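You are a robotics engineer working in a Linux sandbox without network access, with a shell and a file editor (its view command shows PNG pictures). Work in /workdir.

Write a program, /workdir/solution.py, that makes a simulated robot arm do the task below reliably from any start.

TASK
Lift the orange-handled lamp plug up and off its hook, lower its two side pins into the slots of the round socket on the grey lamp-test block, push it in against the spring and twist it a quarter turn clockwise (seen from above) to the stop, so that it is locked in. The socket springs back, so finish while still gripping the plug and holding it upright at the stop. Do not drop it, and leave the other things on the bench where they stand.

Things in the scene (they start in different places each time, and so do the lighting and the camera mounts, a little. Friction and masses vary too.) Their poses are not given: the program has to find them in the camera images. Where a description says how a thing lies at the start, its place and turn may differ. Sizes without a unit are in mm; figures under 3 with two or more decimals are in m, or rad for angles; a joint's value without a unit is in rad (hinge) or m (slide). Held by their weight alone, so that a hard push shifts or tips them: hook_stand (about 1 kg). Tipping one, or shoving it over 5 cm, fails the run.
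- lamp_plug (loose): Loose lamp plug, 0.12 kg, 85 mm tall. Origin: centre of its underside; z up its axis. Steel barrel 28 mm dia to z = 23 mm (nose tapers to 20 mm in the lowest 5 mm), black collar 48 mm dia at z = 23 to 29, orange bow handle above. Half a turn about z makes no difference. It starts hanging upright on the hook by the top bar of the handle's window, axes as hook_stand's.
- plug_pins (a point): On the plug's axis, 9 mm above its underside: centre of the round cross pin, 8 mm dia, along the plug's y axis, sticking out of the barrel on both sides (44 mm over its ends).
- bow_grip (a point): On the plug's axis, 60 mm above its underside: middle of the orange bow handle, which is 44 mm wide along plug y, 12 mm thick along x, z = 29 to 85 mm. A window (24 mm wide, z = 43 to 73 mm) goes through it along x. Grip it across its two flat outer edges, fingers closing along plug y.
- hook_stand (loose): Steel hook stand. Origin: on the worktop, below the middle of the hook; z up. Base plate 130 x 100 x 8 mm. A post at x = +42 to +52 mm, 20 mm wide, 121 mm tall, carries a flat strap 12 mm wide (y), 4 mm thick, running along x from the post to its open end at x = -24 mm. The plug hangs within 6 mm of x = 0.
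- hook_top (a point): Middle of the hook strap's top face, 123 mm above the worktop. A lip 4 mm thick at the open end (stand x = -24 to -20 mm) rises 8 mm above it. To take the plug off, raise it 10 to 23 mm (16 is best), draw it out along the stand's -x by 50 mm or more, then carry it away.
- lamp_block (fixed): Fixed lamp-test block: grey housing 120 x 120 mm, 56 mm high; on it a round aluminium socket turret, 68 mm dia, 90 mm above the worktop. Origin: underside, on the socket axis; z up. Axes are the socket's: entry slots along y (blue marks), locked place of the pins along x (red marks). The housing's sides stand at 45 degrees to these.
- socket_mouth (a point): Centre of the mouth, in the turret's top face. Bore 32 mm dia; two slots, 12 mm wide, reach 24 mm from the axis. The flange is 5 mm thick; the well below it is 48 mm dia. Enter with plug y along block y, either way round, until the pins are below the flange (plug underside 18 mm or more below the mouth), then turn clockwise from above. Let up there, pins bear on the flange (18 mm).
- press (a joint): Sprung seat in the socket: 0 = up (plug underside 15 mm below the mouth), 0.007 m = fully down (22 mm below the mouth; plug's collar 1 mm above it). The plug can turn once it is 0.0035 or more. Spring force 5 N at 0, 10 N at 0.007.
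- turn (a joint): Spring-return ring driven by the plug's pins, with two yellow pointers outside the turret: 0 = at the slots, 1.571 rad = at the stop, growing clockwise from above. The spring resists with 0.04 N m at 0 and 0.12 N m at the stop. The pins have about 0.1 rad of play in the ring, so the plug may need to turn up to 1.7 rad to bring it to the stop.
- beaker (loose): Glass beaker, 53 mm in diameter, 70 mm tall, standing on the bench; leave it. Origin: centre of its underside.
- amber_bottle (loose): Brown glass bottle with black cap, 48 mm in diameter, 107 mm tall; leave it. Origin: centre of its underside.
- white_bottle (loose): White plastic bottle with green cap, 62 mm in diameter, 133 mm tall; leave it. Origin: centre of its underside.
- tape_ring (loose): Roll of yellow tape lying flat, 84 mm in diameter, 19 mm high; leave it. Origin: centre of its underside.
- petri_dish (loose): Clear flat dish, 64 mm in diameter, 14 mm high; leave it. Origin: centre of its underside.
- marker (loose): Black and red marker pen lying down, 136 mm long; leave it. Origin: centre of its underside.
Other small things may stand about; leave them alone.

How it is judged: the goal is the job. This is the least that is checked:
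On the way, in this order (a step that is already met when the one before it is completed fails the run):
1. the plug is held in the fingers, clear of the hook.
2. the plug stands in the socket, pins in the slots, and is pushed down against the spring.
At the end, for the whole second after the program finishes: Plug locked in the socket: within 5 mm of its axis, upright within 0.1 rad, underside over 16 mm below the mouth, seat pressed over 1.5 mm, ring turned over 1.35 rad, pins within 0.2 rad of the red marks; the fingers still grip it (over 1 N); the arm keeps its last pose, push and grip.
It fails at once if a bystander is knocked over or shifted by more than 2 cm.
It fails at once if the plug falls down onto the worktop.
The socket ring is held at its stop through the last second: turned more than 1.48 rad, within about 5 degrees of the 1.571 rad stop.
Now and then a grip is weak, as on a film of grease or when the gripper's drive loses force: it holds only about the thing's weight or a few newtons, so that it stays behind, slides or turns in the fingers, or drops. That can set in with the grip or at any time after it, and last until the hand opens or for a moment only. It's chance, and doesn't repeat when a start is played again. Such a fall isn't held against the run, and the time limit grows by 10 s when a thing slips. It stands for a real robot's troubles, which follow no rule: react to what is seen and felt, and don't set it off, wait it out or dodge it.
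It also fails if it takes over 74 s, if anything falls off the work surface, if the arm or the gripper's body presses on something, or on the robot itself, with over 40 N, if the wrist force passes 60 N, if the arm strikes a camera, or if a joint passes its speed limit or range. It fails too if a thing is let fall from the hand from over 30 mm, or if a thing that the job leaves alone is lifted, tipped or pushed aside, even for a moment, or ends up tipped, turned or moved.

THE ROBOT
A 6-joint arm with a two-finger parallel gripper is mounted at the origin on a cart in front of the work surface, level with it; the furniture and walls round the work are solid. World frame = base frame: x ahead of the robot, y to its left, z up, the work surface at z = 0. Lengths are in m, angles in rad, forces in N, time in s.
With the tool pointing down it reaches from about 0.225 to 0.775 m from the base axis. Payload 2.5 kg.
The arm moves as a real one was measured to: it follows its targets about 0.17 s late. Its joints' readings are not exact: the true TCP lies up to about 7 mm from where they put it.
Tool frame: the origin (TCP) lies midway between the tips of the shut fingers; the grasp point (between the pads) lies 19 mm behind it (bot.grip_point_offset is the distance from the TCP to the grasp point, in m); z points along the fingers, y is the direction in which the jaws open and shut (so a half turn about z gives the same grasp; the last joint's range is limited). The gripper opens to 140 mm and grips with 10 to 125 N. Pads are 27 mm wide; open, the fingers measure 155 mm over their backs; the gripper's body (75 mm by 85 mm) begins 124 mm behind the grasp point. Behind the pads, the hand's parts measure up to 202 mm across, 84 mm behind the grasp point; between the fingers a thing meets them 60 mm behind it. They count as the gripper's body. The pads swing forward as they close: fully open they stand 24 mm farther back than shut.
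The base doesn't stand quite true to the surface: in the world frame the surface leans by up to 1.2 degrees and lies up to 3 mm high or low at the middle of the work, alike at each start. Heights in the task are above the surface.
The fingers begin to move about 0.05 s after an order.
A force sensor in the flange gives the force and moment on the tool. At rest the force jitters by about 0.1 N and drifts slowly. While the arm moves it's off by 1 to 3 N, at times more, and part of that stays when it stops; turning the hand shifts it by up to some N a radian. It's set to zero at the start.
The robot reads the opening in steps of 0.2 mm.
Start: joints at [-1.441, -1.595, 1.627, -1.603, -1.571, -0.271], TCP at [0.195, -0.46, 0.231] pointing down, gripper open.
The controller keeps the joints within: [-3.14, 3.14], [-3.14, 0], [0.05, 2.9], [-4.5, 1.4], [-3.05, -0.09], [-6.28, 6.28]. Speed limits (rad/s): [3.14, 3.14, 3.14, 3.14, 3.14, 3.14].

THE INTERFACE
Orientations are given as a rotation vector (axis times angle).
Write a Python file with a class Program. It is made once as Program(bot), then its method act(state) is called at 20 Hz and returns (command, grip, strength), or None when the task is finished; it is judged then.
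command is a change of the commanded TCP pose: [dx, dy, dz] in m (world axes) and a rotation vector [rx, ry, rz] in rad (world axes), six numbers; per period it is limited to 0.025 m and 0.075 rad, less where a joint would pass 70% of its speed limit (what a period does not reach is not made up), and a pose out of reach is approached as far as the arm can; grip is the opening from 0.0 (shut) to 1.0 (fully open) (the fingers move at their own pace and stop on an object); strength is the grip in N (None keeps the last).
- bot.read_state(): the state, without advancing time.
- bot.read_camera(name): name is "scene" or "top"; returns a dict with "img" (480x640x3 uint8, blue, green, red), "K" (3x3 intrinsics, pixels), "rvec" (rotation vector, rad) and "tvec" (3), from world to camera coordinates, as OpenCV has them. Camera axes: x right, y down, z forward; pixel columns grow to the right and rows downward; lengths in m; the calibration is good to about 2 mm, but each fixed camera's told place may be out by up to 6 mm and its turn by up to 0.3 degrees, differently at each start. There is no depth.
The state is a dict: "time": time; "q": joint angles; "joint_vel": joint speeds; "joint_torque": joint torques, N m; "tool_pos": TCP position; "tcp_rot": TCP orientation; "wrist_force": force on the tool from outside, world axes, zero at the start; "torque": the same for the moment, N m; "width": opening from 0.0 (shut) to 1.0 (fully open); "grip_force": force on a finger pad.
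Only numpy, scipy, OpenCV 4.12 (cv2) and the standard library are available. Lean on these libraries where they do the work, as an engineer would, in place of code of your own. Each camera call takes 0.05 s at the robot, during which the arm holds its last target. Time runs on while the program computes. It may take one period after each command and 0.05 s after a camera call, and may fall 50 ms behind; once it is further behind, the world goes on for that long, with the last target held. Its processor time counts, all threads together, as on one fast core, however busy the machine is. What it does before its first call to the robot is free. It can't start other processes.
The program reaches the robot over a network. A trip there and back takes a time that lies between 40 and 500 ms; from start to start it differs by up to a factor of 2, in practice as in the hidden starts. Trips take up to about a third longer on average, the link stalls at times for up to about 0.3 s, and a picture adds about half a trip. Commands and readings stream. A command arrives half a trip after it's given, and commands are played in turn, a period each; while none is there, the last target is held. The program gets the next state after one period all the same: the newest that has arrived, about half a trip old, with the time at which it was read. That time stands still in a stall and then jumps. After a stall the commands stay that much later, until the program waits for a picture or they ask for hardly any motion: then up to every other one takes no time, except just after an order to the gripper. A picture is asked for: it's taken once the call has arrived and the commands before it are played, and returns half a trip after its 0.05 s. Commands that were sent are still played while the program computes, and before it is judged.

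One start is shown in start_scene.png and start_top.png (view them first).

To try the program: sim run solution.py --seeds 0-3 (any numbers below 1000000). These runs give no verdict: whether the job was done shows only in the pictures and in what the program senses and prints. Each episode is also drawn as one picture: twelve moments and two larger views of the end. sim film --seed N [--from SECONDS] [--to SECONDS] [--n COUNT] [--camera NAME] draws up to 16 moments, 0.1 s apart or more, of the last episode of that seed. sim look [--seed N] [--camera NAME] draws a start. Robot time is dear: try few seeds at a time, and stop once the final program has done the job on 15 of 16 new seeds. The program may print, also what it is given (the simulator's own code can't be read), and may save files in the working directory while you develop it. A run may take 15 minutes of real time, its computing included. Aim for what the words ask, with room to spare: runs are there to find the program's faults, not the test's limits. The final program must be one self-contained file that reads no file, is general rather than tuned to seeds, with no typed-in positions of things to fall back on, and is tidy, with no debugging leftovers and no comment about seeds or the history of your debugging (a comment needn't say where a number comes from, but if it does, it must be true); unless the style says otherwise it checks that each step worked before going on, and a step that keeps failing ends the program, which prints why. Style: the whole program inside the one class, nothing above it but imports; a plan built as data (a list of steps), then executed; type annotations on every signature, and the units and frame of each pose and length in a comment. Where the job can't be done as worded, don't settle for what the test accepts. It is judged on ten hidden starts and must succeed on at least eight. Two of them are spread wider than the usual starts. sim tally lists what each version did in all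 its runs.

View /workdir/start_scene.png

View /workdir/start_top.png

```bash
cd /workdir; ls -la; sim --help; sim run --help; sim look --help; sim film --help; nproc; python3 -c "import sys,cv2,scipy;print(sys.version,cv2.__version__,scipy.__version__)"
```

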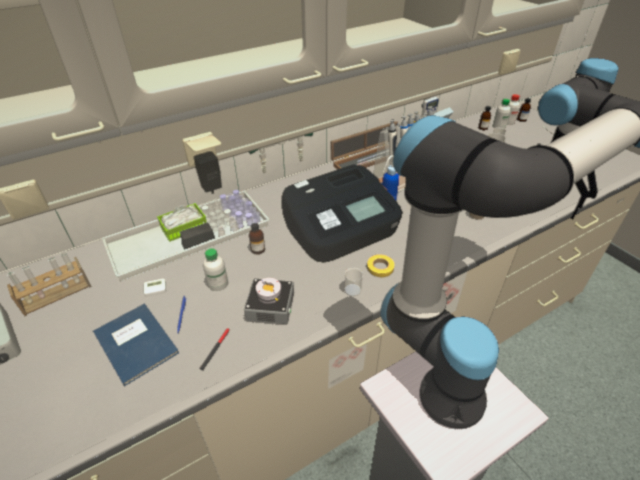

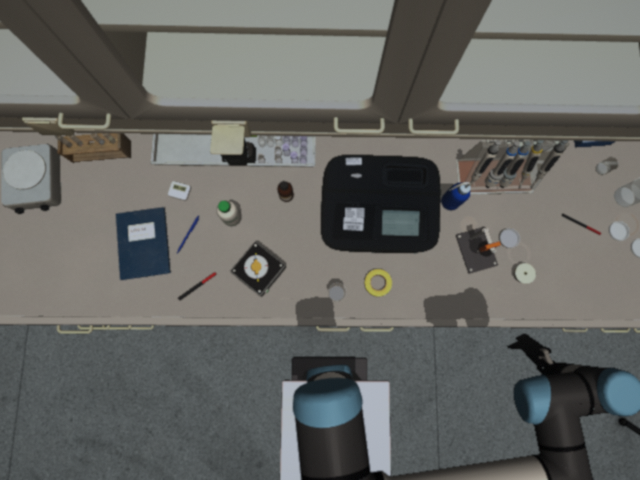

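```text
total 736
drwxr-xr-x  3 agent agent   4096 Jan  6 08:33 .
drwxr-xr-x 23 root  root    4096 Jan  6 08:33 ..
drwxr-xr-x  2 agent agent   4096 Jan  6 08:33 pics
-rw-r--r--  1 agent agent 400150 Jan  1  1970 start_scene.png
-rw-r--r--  1 agent agent 339139 Jan  1  1970 start_top.png
usage: sim [-h] {run,look,film,tally} ...

positional arguments:
  {run,look,film,tally}

options:
  -h, --help            show this help message and exit
usage: sim run [-h] [--seeds SEEDS] [--film] program

positional arguments:
  program

options:
  -h, --help     show this help message and exit
  --seeds SEEDS
  --film
usage: sim look [-h] [--seed SEED] [--camera CAMERA]

options:
  -h, --help       show this help message and exit
  --seed SEED
  --camera CAMERA
usage: sim film [-h] [--seed SEED] [--from START] [--to STOP] [--n N]
                [--camera CAMERA]

options:
  -h, --help       show this help message and exit
  --seed SEED
  --from START
  --to STOP
  --n N
  --camera CAMERA
4
3.13.15 (main, Aug  5 2026, 12:25:43) [GCC 15.3.0] 4.12.0 1.16.1
```

```bash
cd /workdir; mkdir -p dev data; cat > dev/grab.py <<'E'
import numpy as np, pickle, time, os
class Program:
    def __init__(s,bot):
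        s.bot=bot; s.n=0
    def act(s,st):
        d={'st':st}
        for c in ('scene','top'):
            d[c]=[]
            for i in range(2):
                d[c].append(s.bot.read_camera(c)); print(c,s.bot.read_state()['time'])
        print(st, s.bot.grip_point_offset, [a for a in dir(s.bot) if not a.startswith('_')])
        for c in ('scene','top'): print({k:v for k,v in d[c][0].items() if k!='img'})
        pickle.dump(d,open('data/grab_%d.pkl'%len(os.listdir('data')),'wb'))
        return None
E
time sim run dev/grab.py --seeds 0-1; ls data pics; for s in 2 3 4 5; do sim look --seed $s; done; ls pics
```

```text
seed 0: ran (2.04 s)
  peaks (forces smoothed over 0.04 s; joint_speed as a share of its limit): {'wrist_N': 0.02, 'joint_speed': 0.0}
  printed:
    scene 0.1417
    scene 0.325
    top 0.5167
    top 0.7
    {'time': 0.0, 'q': array([-1.441308, -1.5945  ,  1.627212, -1.6035  , -1.5708  , -0.27132 ]), 'joint_vel': array([ 0.00089032, -0.00047128, -0.00199664, -0.00063489, -0.00171992,
           -0.00029386]), 'joint_torque': array([-4.03312869e-01, -2.23446471e+01, -2.37011199e+01, -2.65692319e+00,
           -2.22318220e-02,  8.71552946e-03]), 'tool_pos': array([ 0.19507912, -0.46037861,  0.23119296]), 'tcp_rot': array([-2.61919094e+00,  1.73476766e+00,  1.29288863e-05]), 'wrist_force': array([0., 0., 0.]), 'torque': array([-5.09248747e-05, -7.16529256e-04,  4.33435999e-04]), 'grip_force': 0.0, 'width': 1.0003499999999999} 0.0188 ['MotionError', 'grip_point_offset', 'read_camera', 'read_state']
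    {'K': array([[438.15701086,   0.        , 314.71548947],
           [  0.        , 438.15701086, 241.6707864 ],
           [  0.        ,   0.        ,   1.        ]]), 'rvec': array([ 1.20088228, -2.23570584,  0.97168677]), 'tvec': array([0.30786396, 0.35276645, 1.0347163 ])}
    {'K': array([[455.57575373,   0.        , 329.97438244],
           [  0.        , 455.57575373, 239.90986456],
           [  0.        ,   0.        ,   1.        ]]), 'rvec': array([ 2.11810915, -2.11427996,  0.19568418]), 'tvec': array([0.05049938, 0.576182  , 1.29947993])}
seed 1: ran (2.24 s)
  peaks (forces smoothed over 0.04 s; joint_speed as a share of its limit): {'wrist_N': 0.02, 'joint_speed': 0.0}
  printed:
    scene 0.175
    scene 0.4083
    top 0.6417
    top 0.8833
    {'time': 0.0, 'q': array([-1.441296, -1.5945  ,  1.6272  , -1.603512, -1.5708  , -0.271296]), 'joint_vel': array([-3.42963175e-04,  3.98099745e-04, -1.73360172e-03,  3.31330528e-05,
            1.71191034e-03,  1.26225201e-03]), 'joint_torque': array([-3.98614005e-01, -2.23730611e+01, -2.36903954e+01, -2.65370528e+00,
            1.71254153e-03,  2.02264603e-02]), 'tool_pos': array([ 0.19508573, -0.46038461,  0.23120006]), 'tcp_rot': array([ 2.61917189e+00, -1.73477766e+00,  1.17729019e-05]), 'wrist_force': array([0., 0., 0.]), 'torque': array([0.00830498, 0.00553634, 0.00312941]), 'grip_force': 0.0, 'width': 1.0003499999999999} 0.0188 ['MotionError', 'grip_point_offset', 'read_camera', 'read_state']
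    {'K': array([[438.15701086,   0.        , 314.71548947],
           [  0.        , 438.15701086, 241.6707864 ],
           [  0.        ,   0.        ,   1.        ]]), 'rvec': array([ 1.25245122, -2.20049838,  0.97589294]), 'tvec': array([0.33772363, 0.37545066, 1.02494133])}
    {'K': array([[455.57575373,   0.        , 329.97438244],
           [  0.        , 455.57575373, 239.90986456],
           [  0.        ,   0.        ,   1.        ]]), 'rvec': array([ 2.10986819, -2.15180448,  0.17380743]), 'tvec': array([0.04510715, 0.54231171, 1.30899609])}
2 run
data:
grab_0.pkl
grab_1.pkl

pics:
picture: /workdir/pics/look_1.png
picture: /workdir/pics/look_2.png
picture: /workdir/pics/look_3.png
picture: /workdir/pics/look_4.png
look_1.png
look_2.png
look_3.png
look_4.png

real	0m21.092s
user	0m0.036s
sys	0m0.012s
```

```bash
cd /workdir; python3 -c "
import cv2,pickle,numpy as np
for i in range(1,5): print(cv2.imread(f'pics/look_{i}.png').shape)
for i in range(2):
    d=pickle.load(open(f'data/grab_{i}.pkl','rb'))
    for c in ('scene','top'):
        R=cv2.Rodrigues(d[c][0]['rvec'])[0]; print(c,-R.T@d[c][0]['tvec'], np.std(d[c][0]['img'].astype(float)-d[c][1]['img']))
        cv2.imwrite(f'data/g{i}_{c}.png',d[c][0]['img'])
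"; sim tally
```

View /workdir/pics/look_1.png

View /workdir/pics/look_2.png

```text
(480, 640, 3)
(480, 640, 3)
(480, 640, 3)
(480, 640, 3)
scene [-0.3039183   0.5180088   0.96393089] 1.1174130335160182
top [0.31614535 0.03969971 1.38623953] 0.9428475550070711
scene [-0.28777705  0.53636299  0.96696654] 1.1636008977104084
top [0.31596913 0.02905792 1.38163908] 0.9547582632914157
version 1, dev/grab.py: 2 runs, on seeds 0-1; peak wrist force 0 N, highest fall 0 mm, largest shift of a thing to be left alone 0 mm
The program as it stands hasn't run.
```

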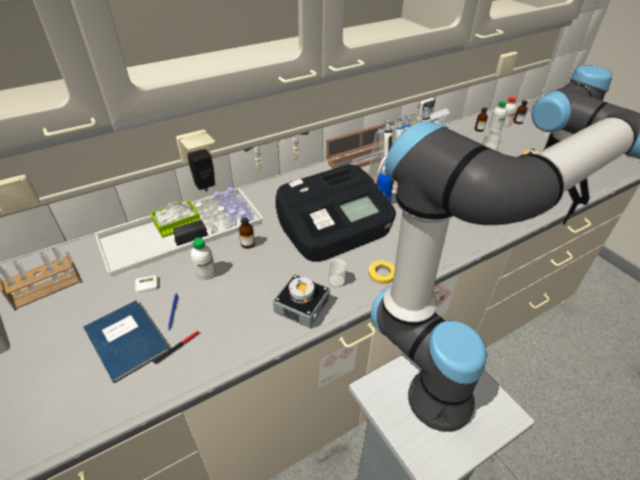

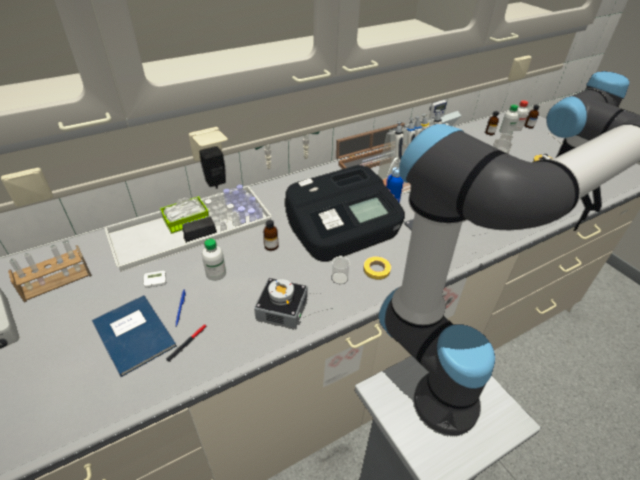

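```bash
cd /workdir; mkdir -p looks; time (for s in $(seq 0 23); do p=$(sim look --seed $s --camera top | awk '{print $2}'); cp $p looks/top_$s.png; done); sim look --camera foo; python3 -c "
import cv2,numpy as np
ims=[cv2.imread(f'looks/top_{s}.png')[130:350,150:600] for s in range(24)]
cv2.imwrite('m.png',np.vstack([np.hstack(ims[i*4:i*4+4]) for i in range(6)]))
"; sim tally
```

View /workdir/m.png

```text
version 1, dev/grab.py: 2 runs, on seeds 0-1; peak wrist force 0 N, highest fall 0 mm, largest shift of a thing to be left alone 0 mm
The program as it stands hasn't run.

real	4m24.517s
user	0m2.385s
sys	0m0.807s
refused: cameras: scene, top
```

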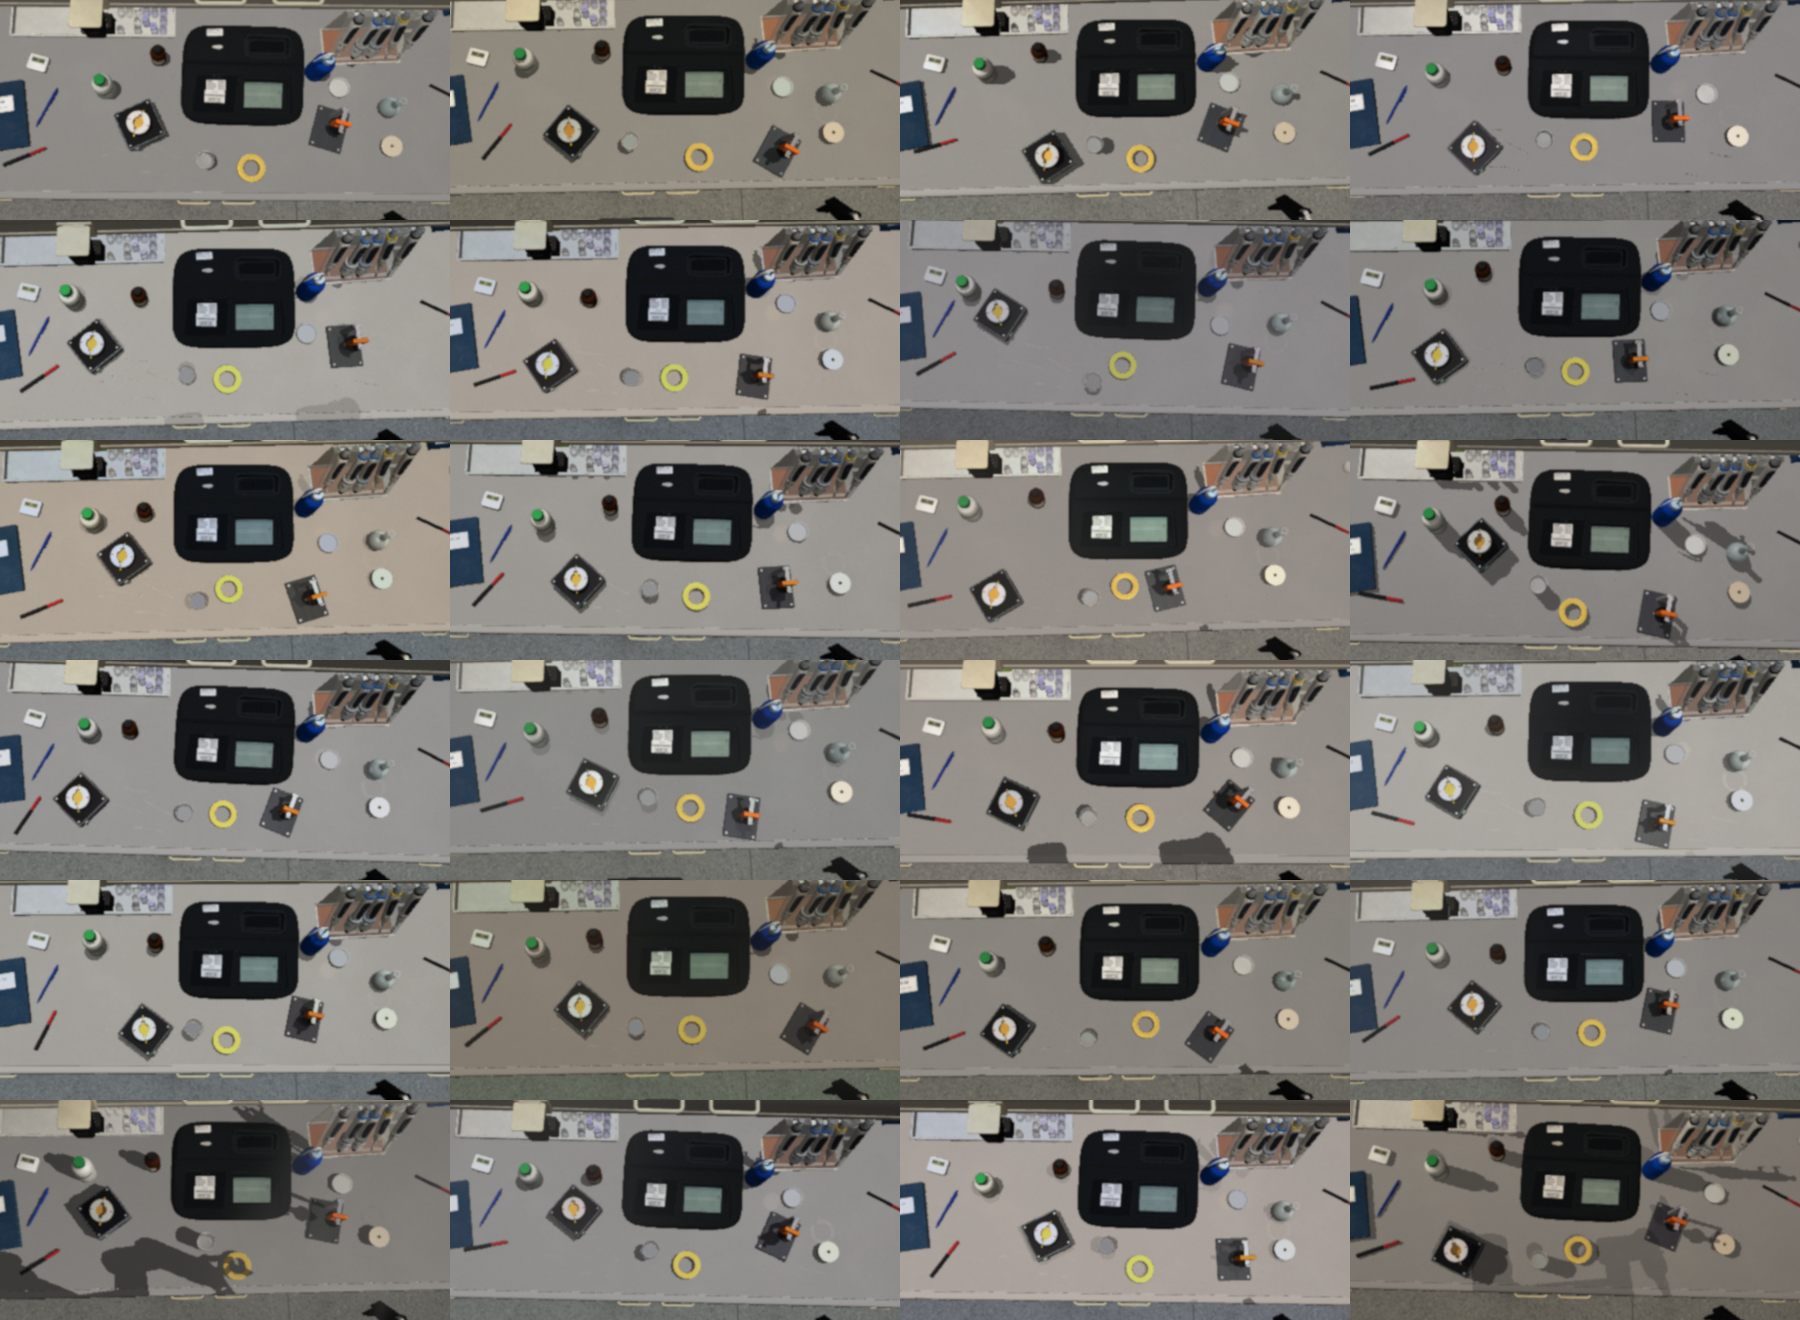

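```bash
cd /workdir; cat > dev/crop.py <<'E'
import cv2,numpy as np
B={0:(140,123),1:(121,131),2:(147,156),3:(124,147),4:(93,124),11:(130,102),20:(103,110),23:(107,151)}
S={0:(333,127),1:(330,151),2:(323,127),3:(321,121),4:(347,124),11:(310,172),20:(328,120),23:(320,123)}
def c(s,p):
    im=cv2.imread(f'looks/top_{s}.png'); x,y=p[0]+150,p[1]+130
    return cv2.resize(im[y-36:y+36,x-36:x+36],None,fx=6,fy=6,interpolation=cv2.INTER_CUBIC)
b=[c(s,p) for s,p in B.items()]; t=[c(s,p) for s,p in S.items()]
cv2.imwrite('m.png',np.vstack([np.hstack(b[:4]),np.hstack(b[4:]),np.hstack(t[:4]),np.hstack(t[4:])]))
a=cv2.imread('pics/look_1.png')[265:335,265:335];b=cv2.imread('pics/look_2.png')[265:335,245:315]
cv2.imwrite('m2.png',cv2.resize(np.hstack([a,b]),None,fx=10,fy=10,interpolation=cv2.INTER_CUBIC))
E
python3 dev/crop.py
```

View /workdir/m.png

View /workdir/m2.png

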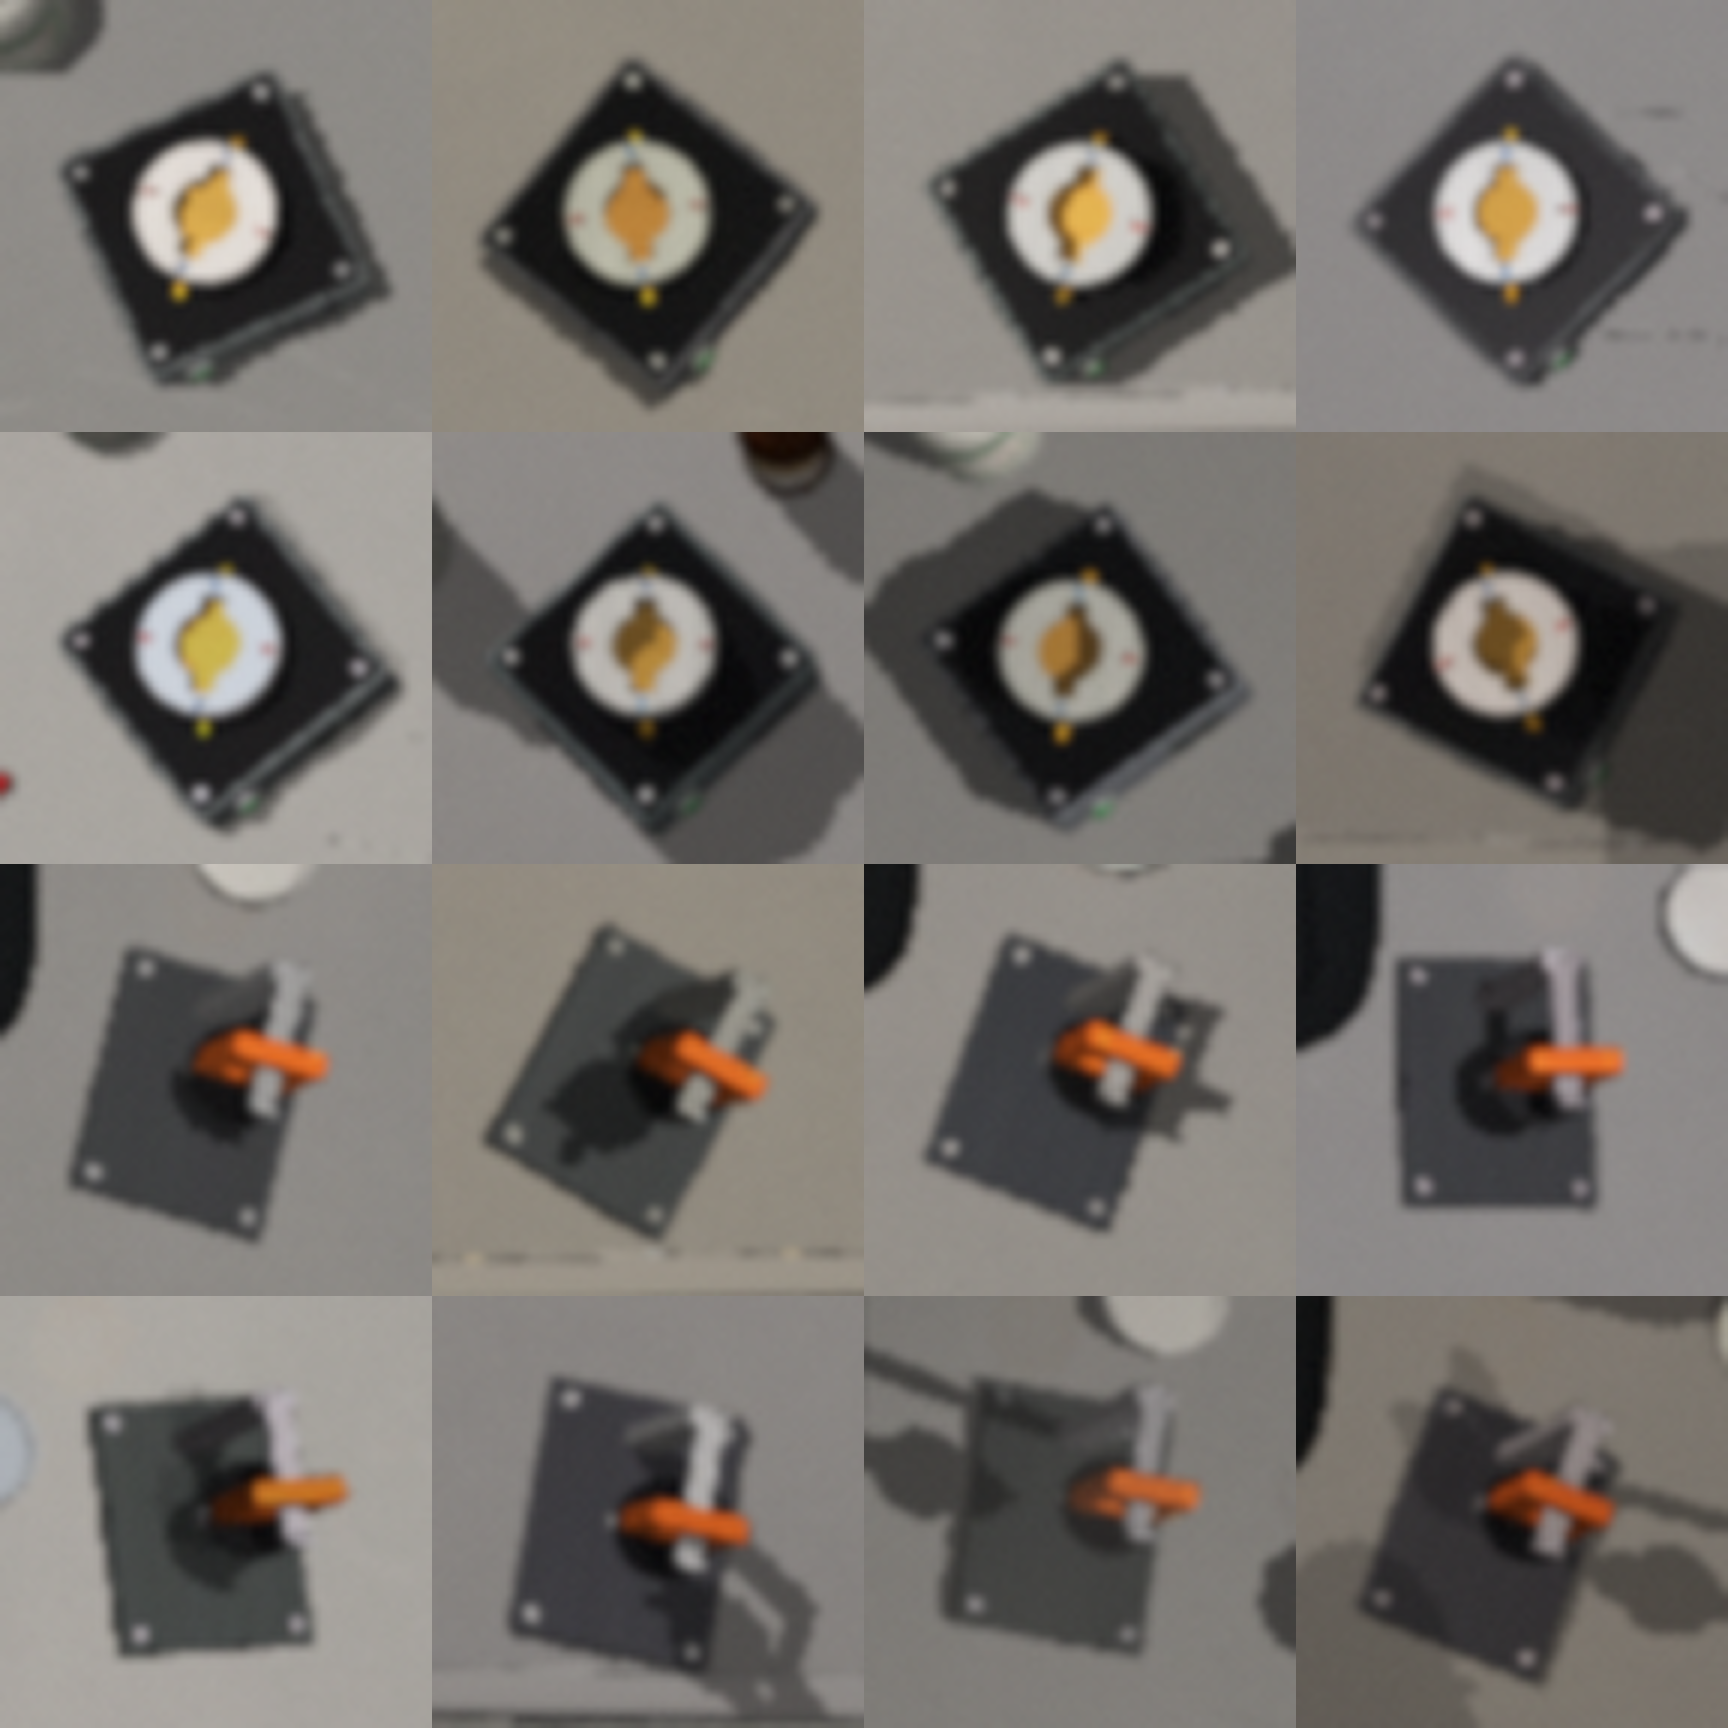

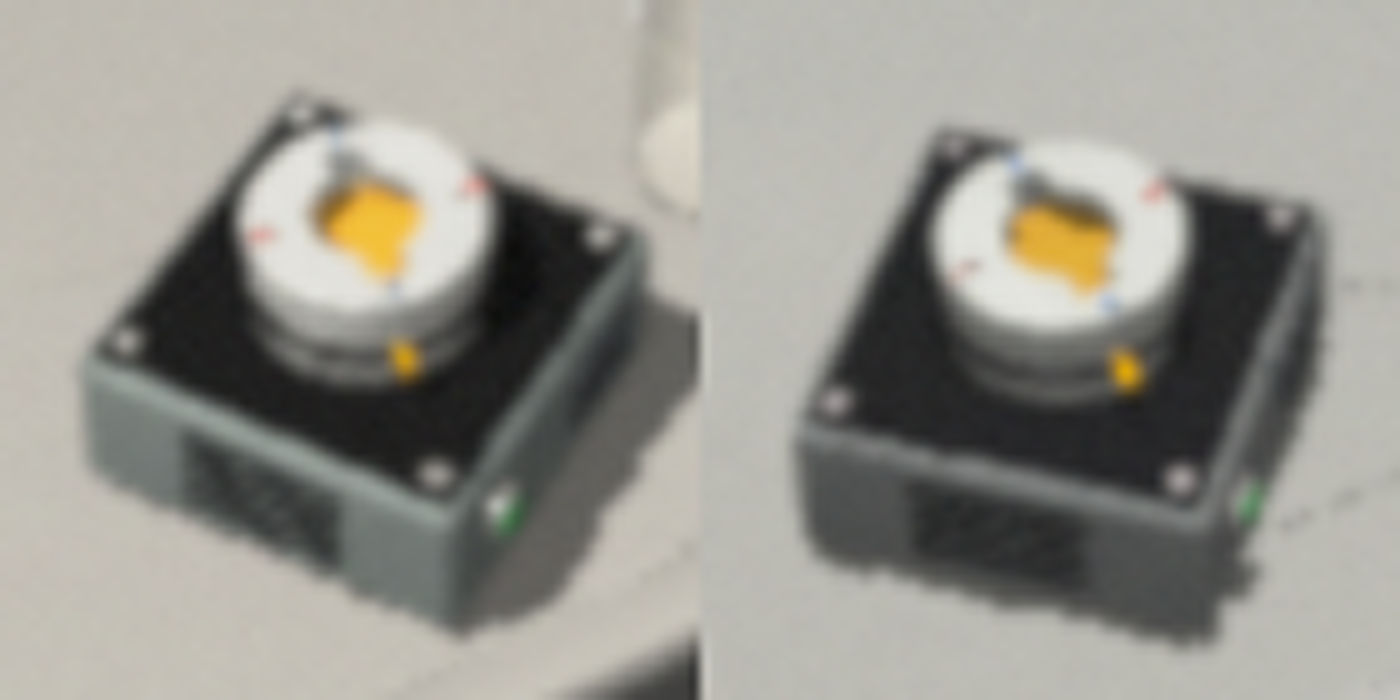

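```bash
cd /workdir; cat > dev/rect.py <<'E'
import cv2,numpy as np,pickle
def proj(c,P): return cv2.projectPoints(np.asarray(P,float).reshape(-1,3),c['rvec'],c['tvec'],c['K'],None)[0].reshape(-1,2)
def back(c,uv,z):
    R=cv2.Rodrigues(c['rvec'])[0]; o=-R.T@c['tvec']; d=R.T@np.linalg.solve(c['K'],[*uv,1]); return o+d*(z-o[2])/d[2]
def rect(c,p,yaw=0,half=0.1,res=0.0004):
    g=np.arange(-half,half,res); X,Y=np.meshgrid(g,-g); cs,sn=np.cos(yaw),np.sin(yaw)
    P=np.stack([p[0]+cs*X-sn*Y,p[1]+sn*X+cs*Y,p[2]+0*X],-1)
    uv=proj(c,P).reshape(*X.shape,2).astype('f4')
    im=cv2.remap(c['img'],uv,None,cv2.INTER_CUBIC)
    for k in np.arange(-half,half,0.02):
        i=int(round((k+half)/res)); im[i,::4]=(0,255,0); im[::4,i]=(0,255,0)
    return im
if __name__=='__main__':
    rows=[]
    for i,(b,s,yb,ys) in enumerate([((290-36+205/6-.4,253-36+211/6-.4),(483-36+280/6,257-36+(1057-864)/6),-.38,-.24),((271-36+205/6-.4,261-36+213/6-.4),(480-36+(722-432)/6,281-36+(1067-864)/6),.09,-.52)]):
        d=pickle.load(open(f'data/grab_{i}.pkl','rb')); c=d['top'][0]
        pb=back(c,b,.09); ps=back(c,s,.135); print(pb,ps)
        rows.append(np.hstack([rect(c,pb,yb),rect(c,[*pb[:2],.056],yb),rect(c,ps,ys),rect(c,[*ps[:2],.008],ys)]))
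        rows.append(np.hstack([rect(d['scene'][0],pb,yb),rect(d['scene'][0],[*pb[:2],.056],yb),rect(c,[*pb[:2],.056],yb+np.pi/4),rect(c,[*ps[:2],.123],ys)]))
    cv2.imwrite('m.png',np.vstack(rows))
E
python3 dev/rect.py
```

View /workdir/m.png

```text
[0.53444763 0.17299755 0.09      ] [ 0.52362214 -0.40340058  0.135     ]
[0.48064436 0.21021668 0.09      ] [ 0.41122958 -0.40686291  0.135     ]
```

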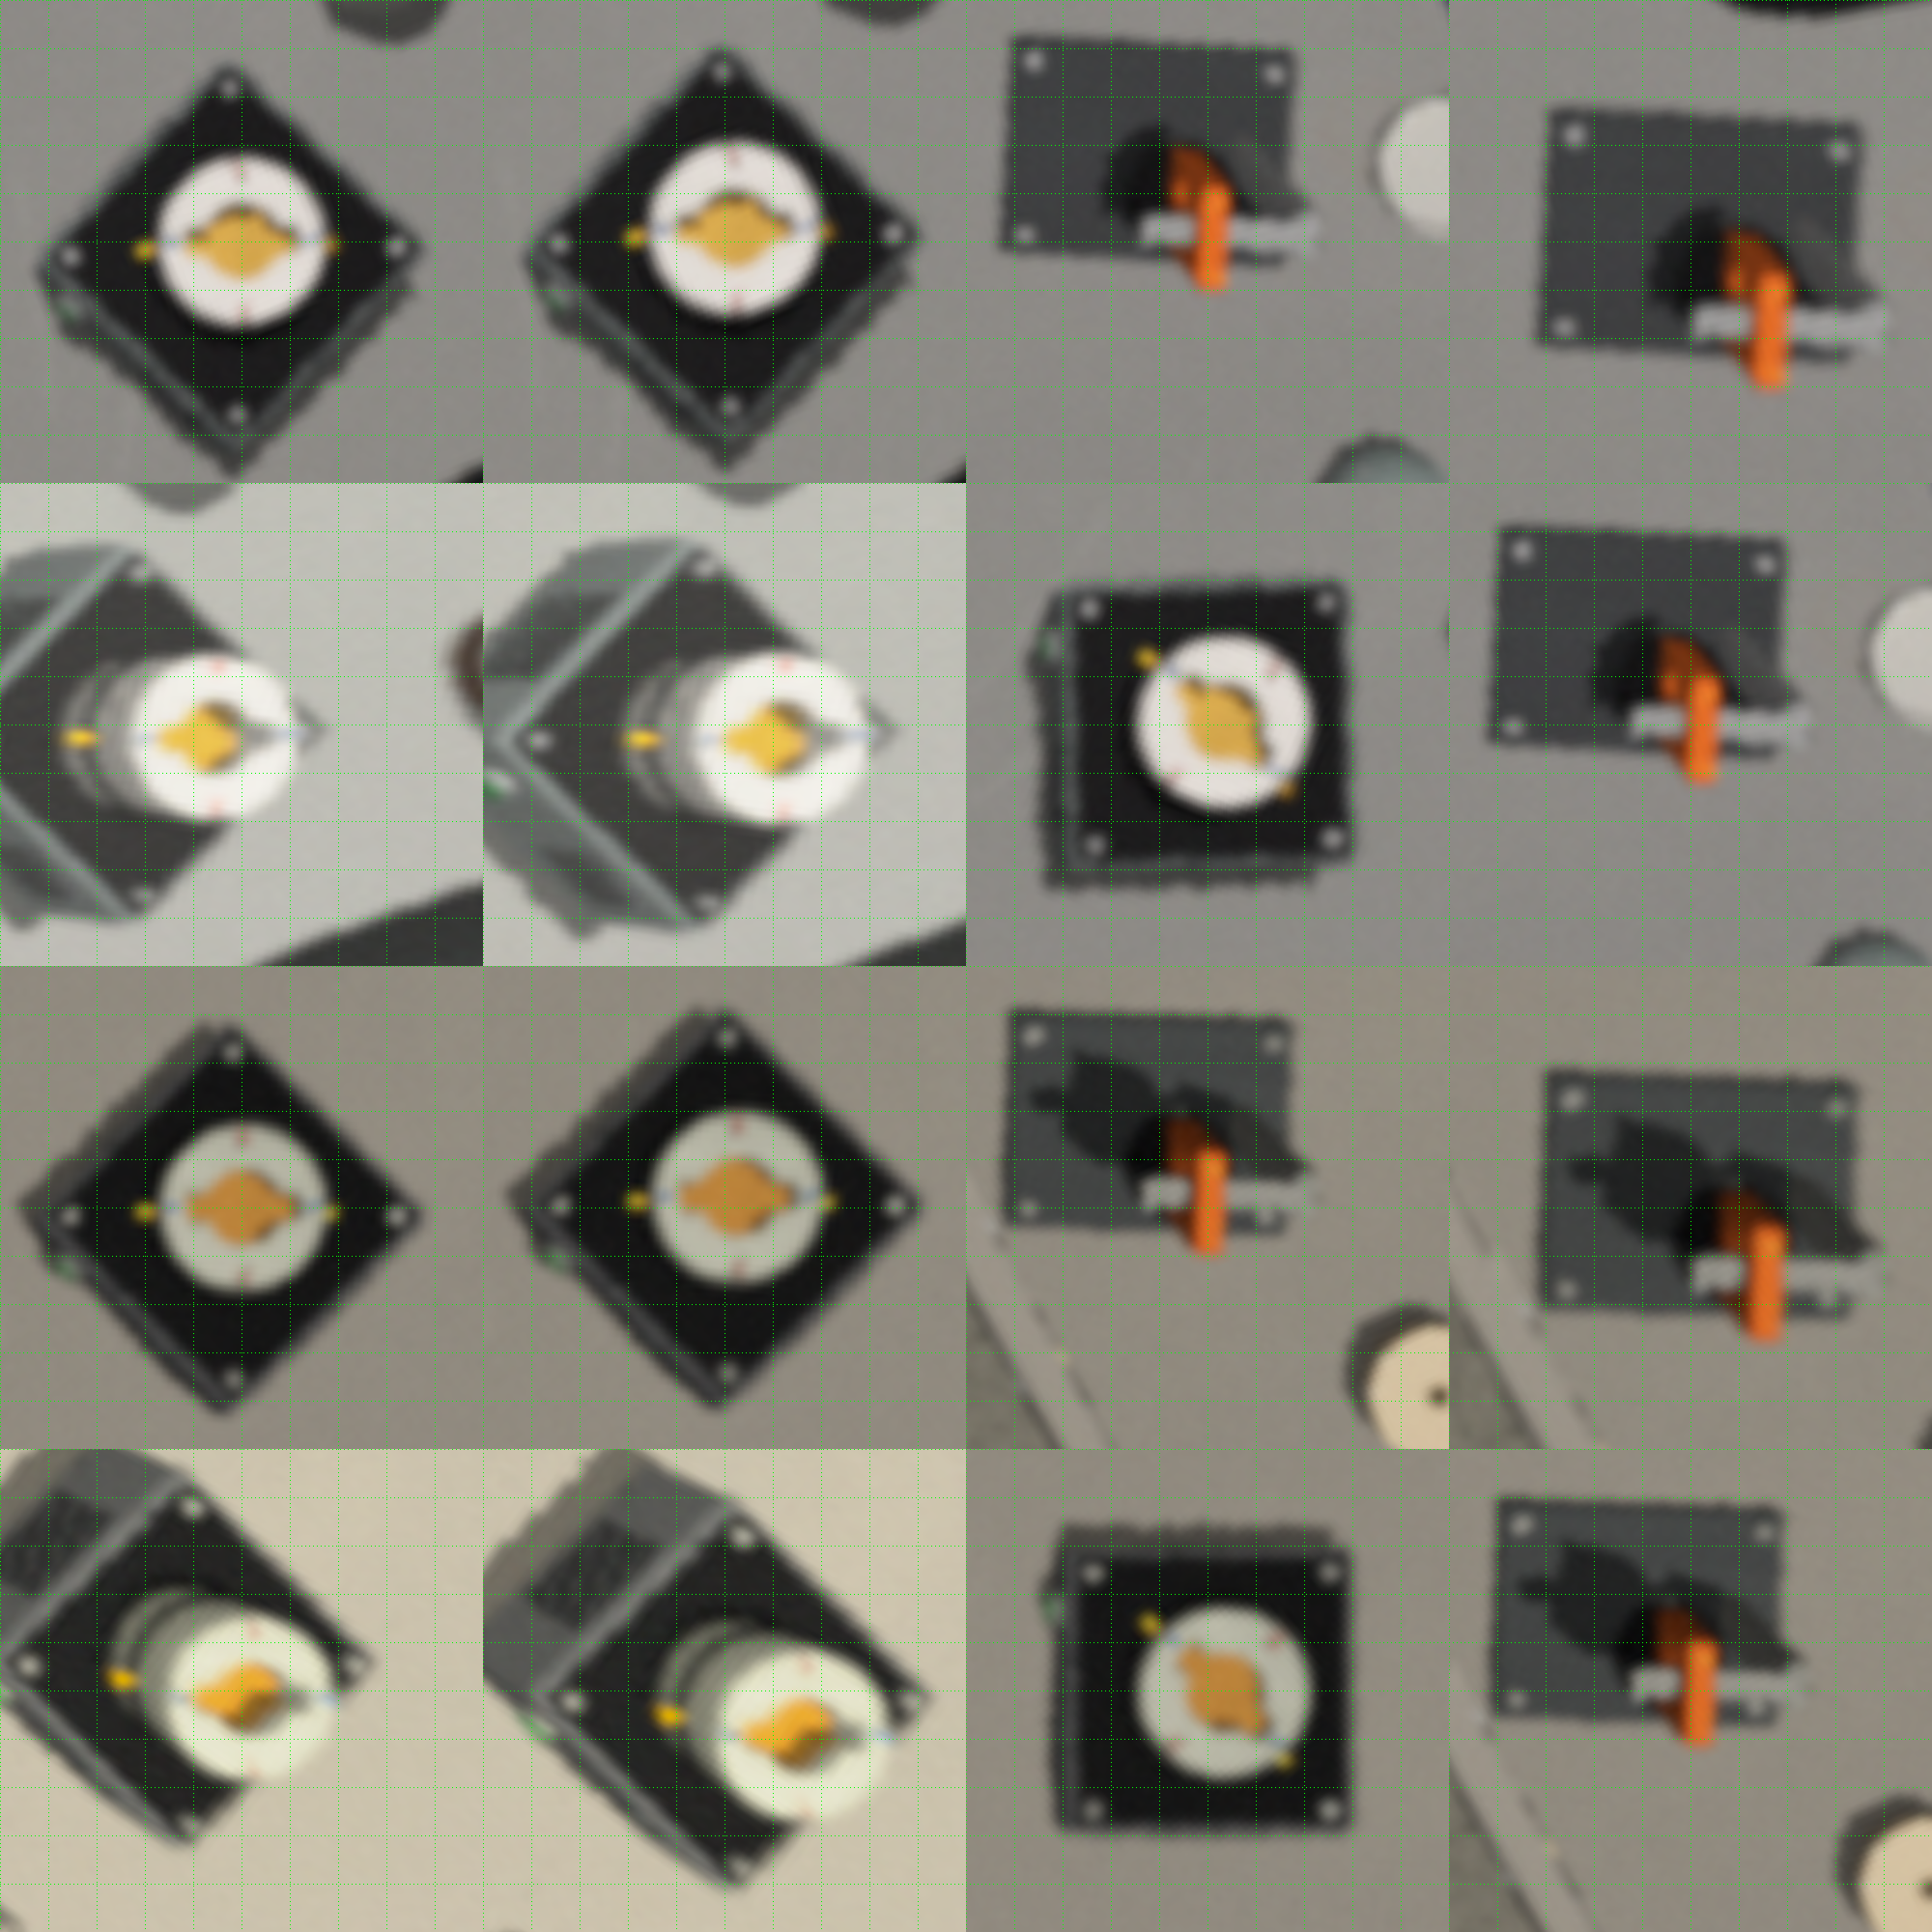

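```bash
cd /workdir; python3 -c "
import cv2,numpy as np
a=cv2.imread('data/g0_scene.png');b=cv2.imread('data/g0_top.png')
cv2.imwrite('m.png',cv2.resize(np.vstack([a[:340],b[60:360]]),None,fx=2.5,fy=2.5,interpolation=cv2.INTER_CUBIC))"
```

View /workdir/m.png

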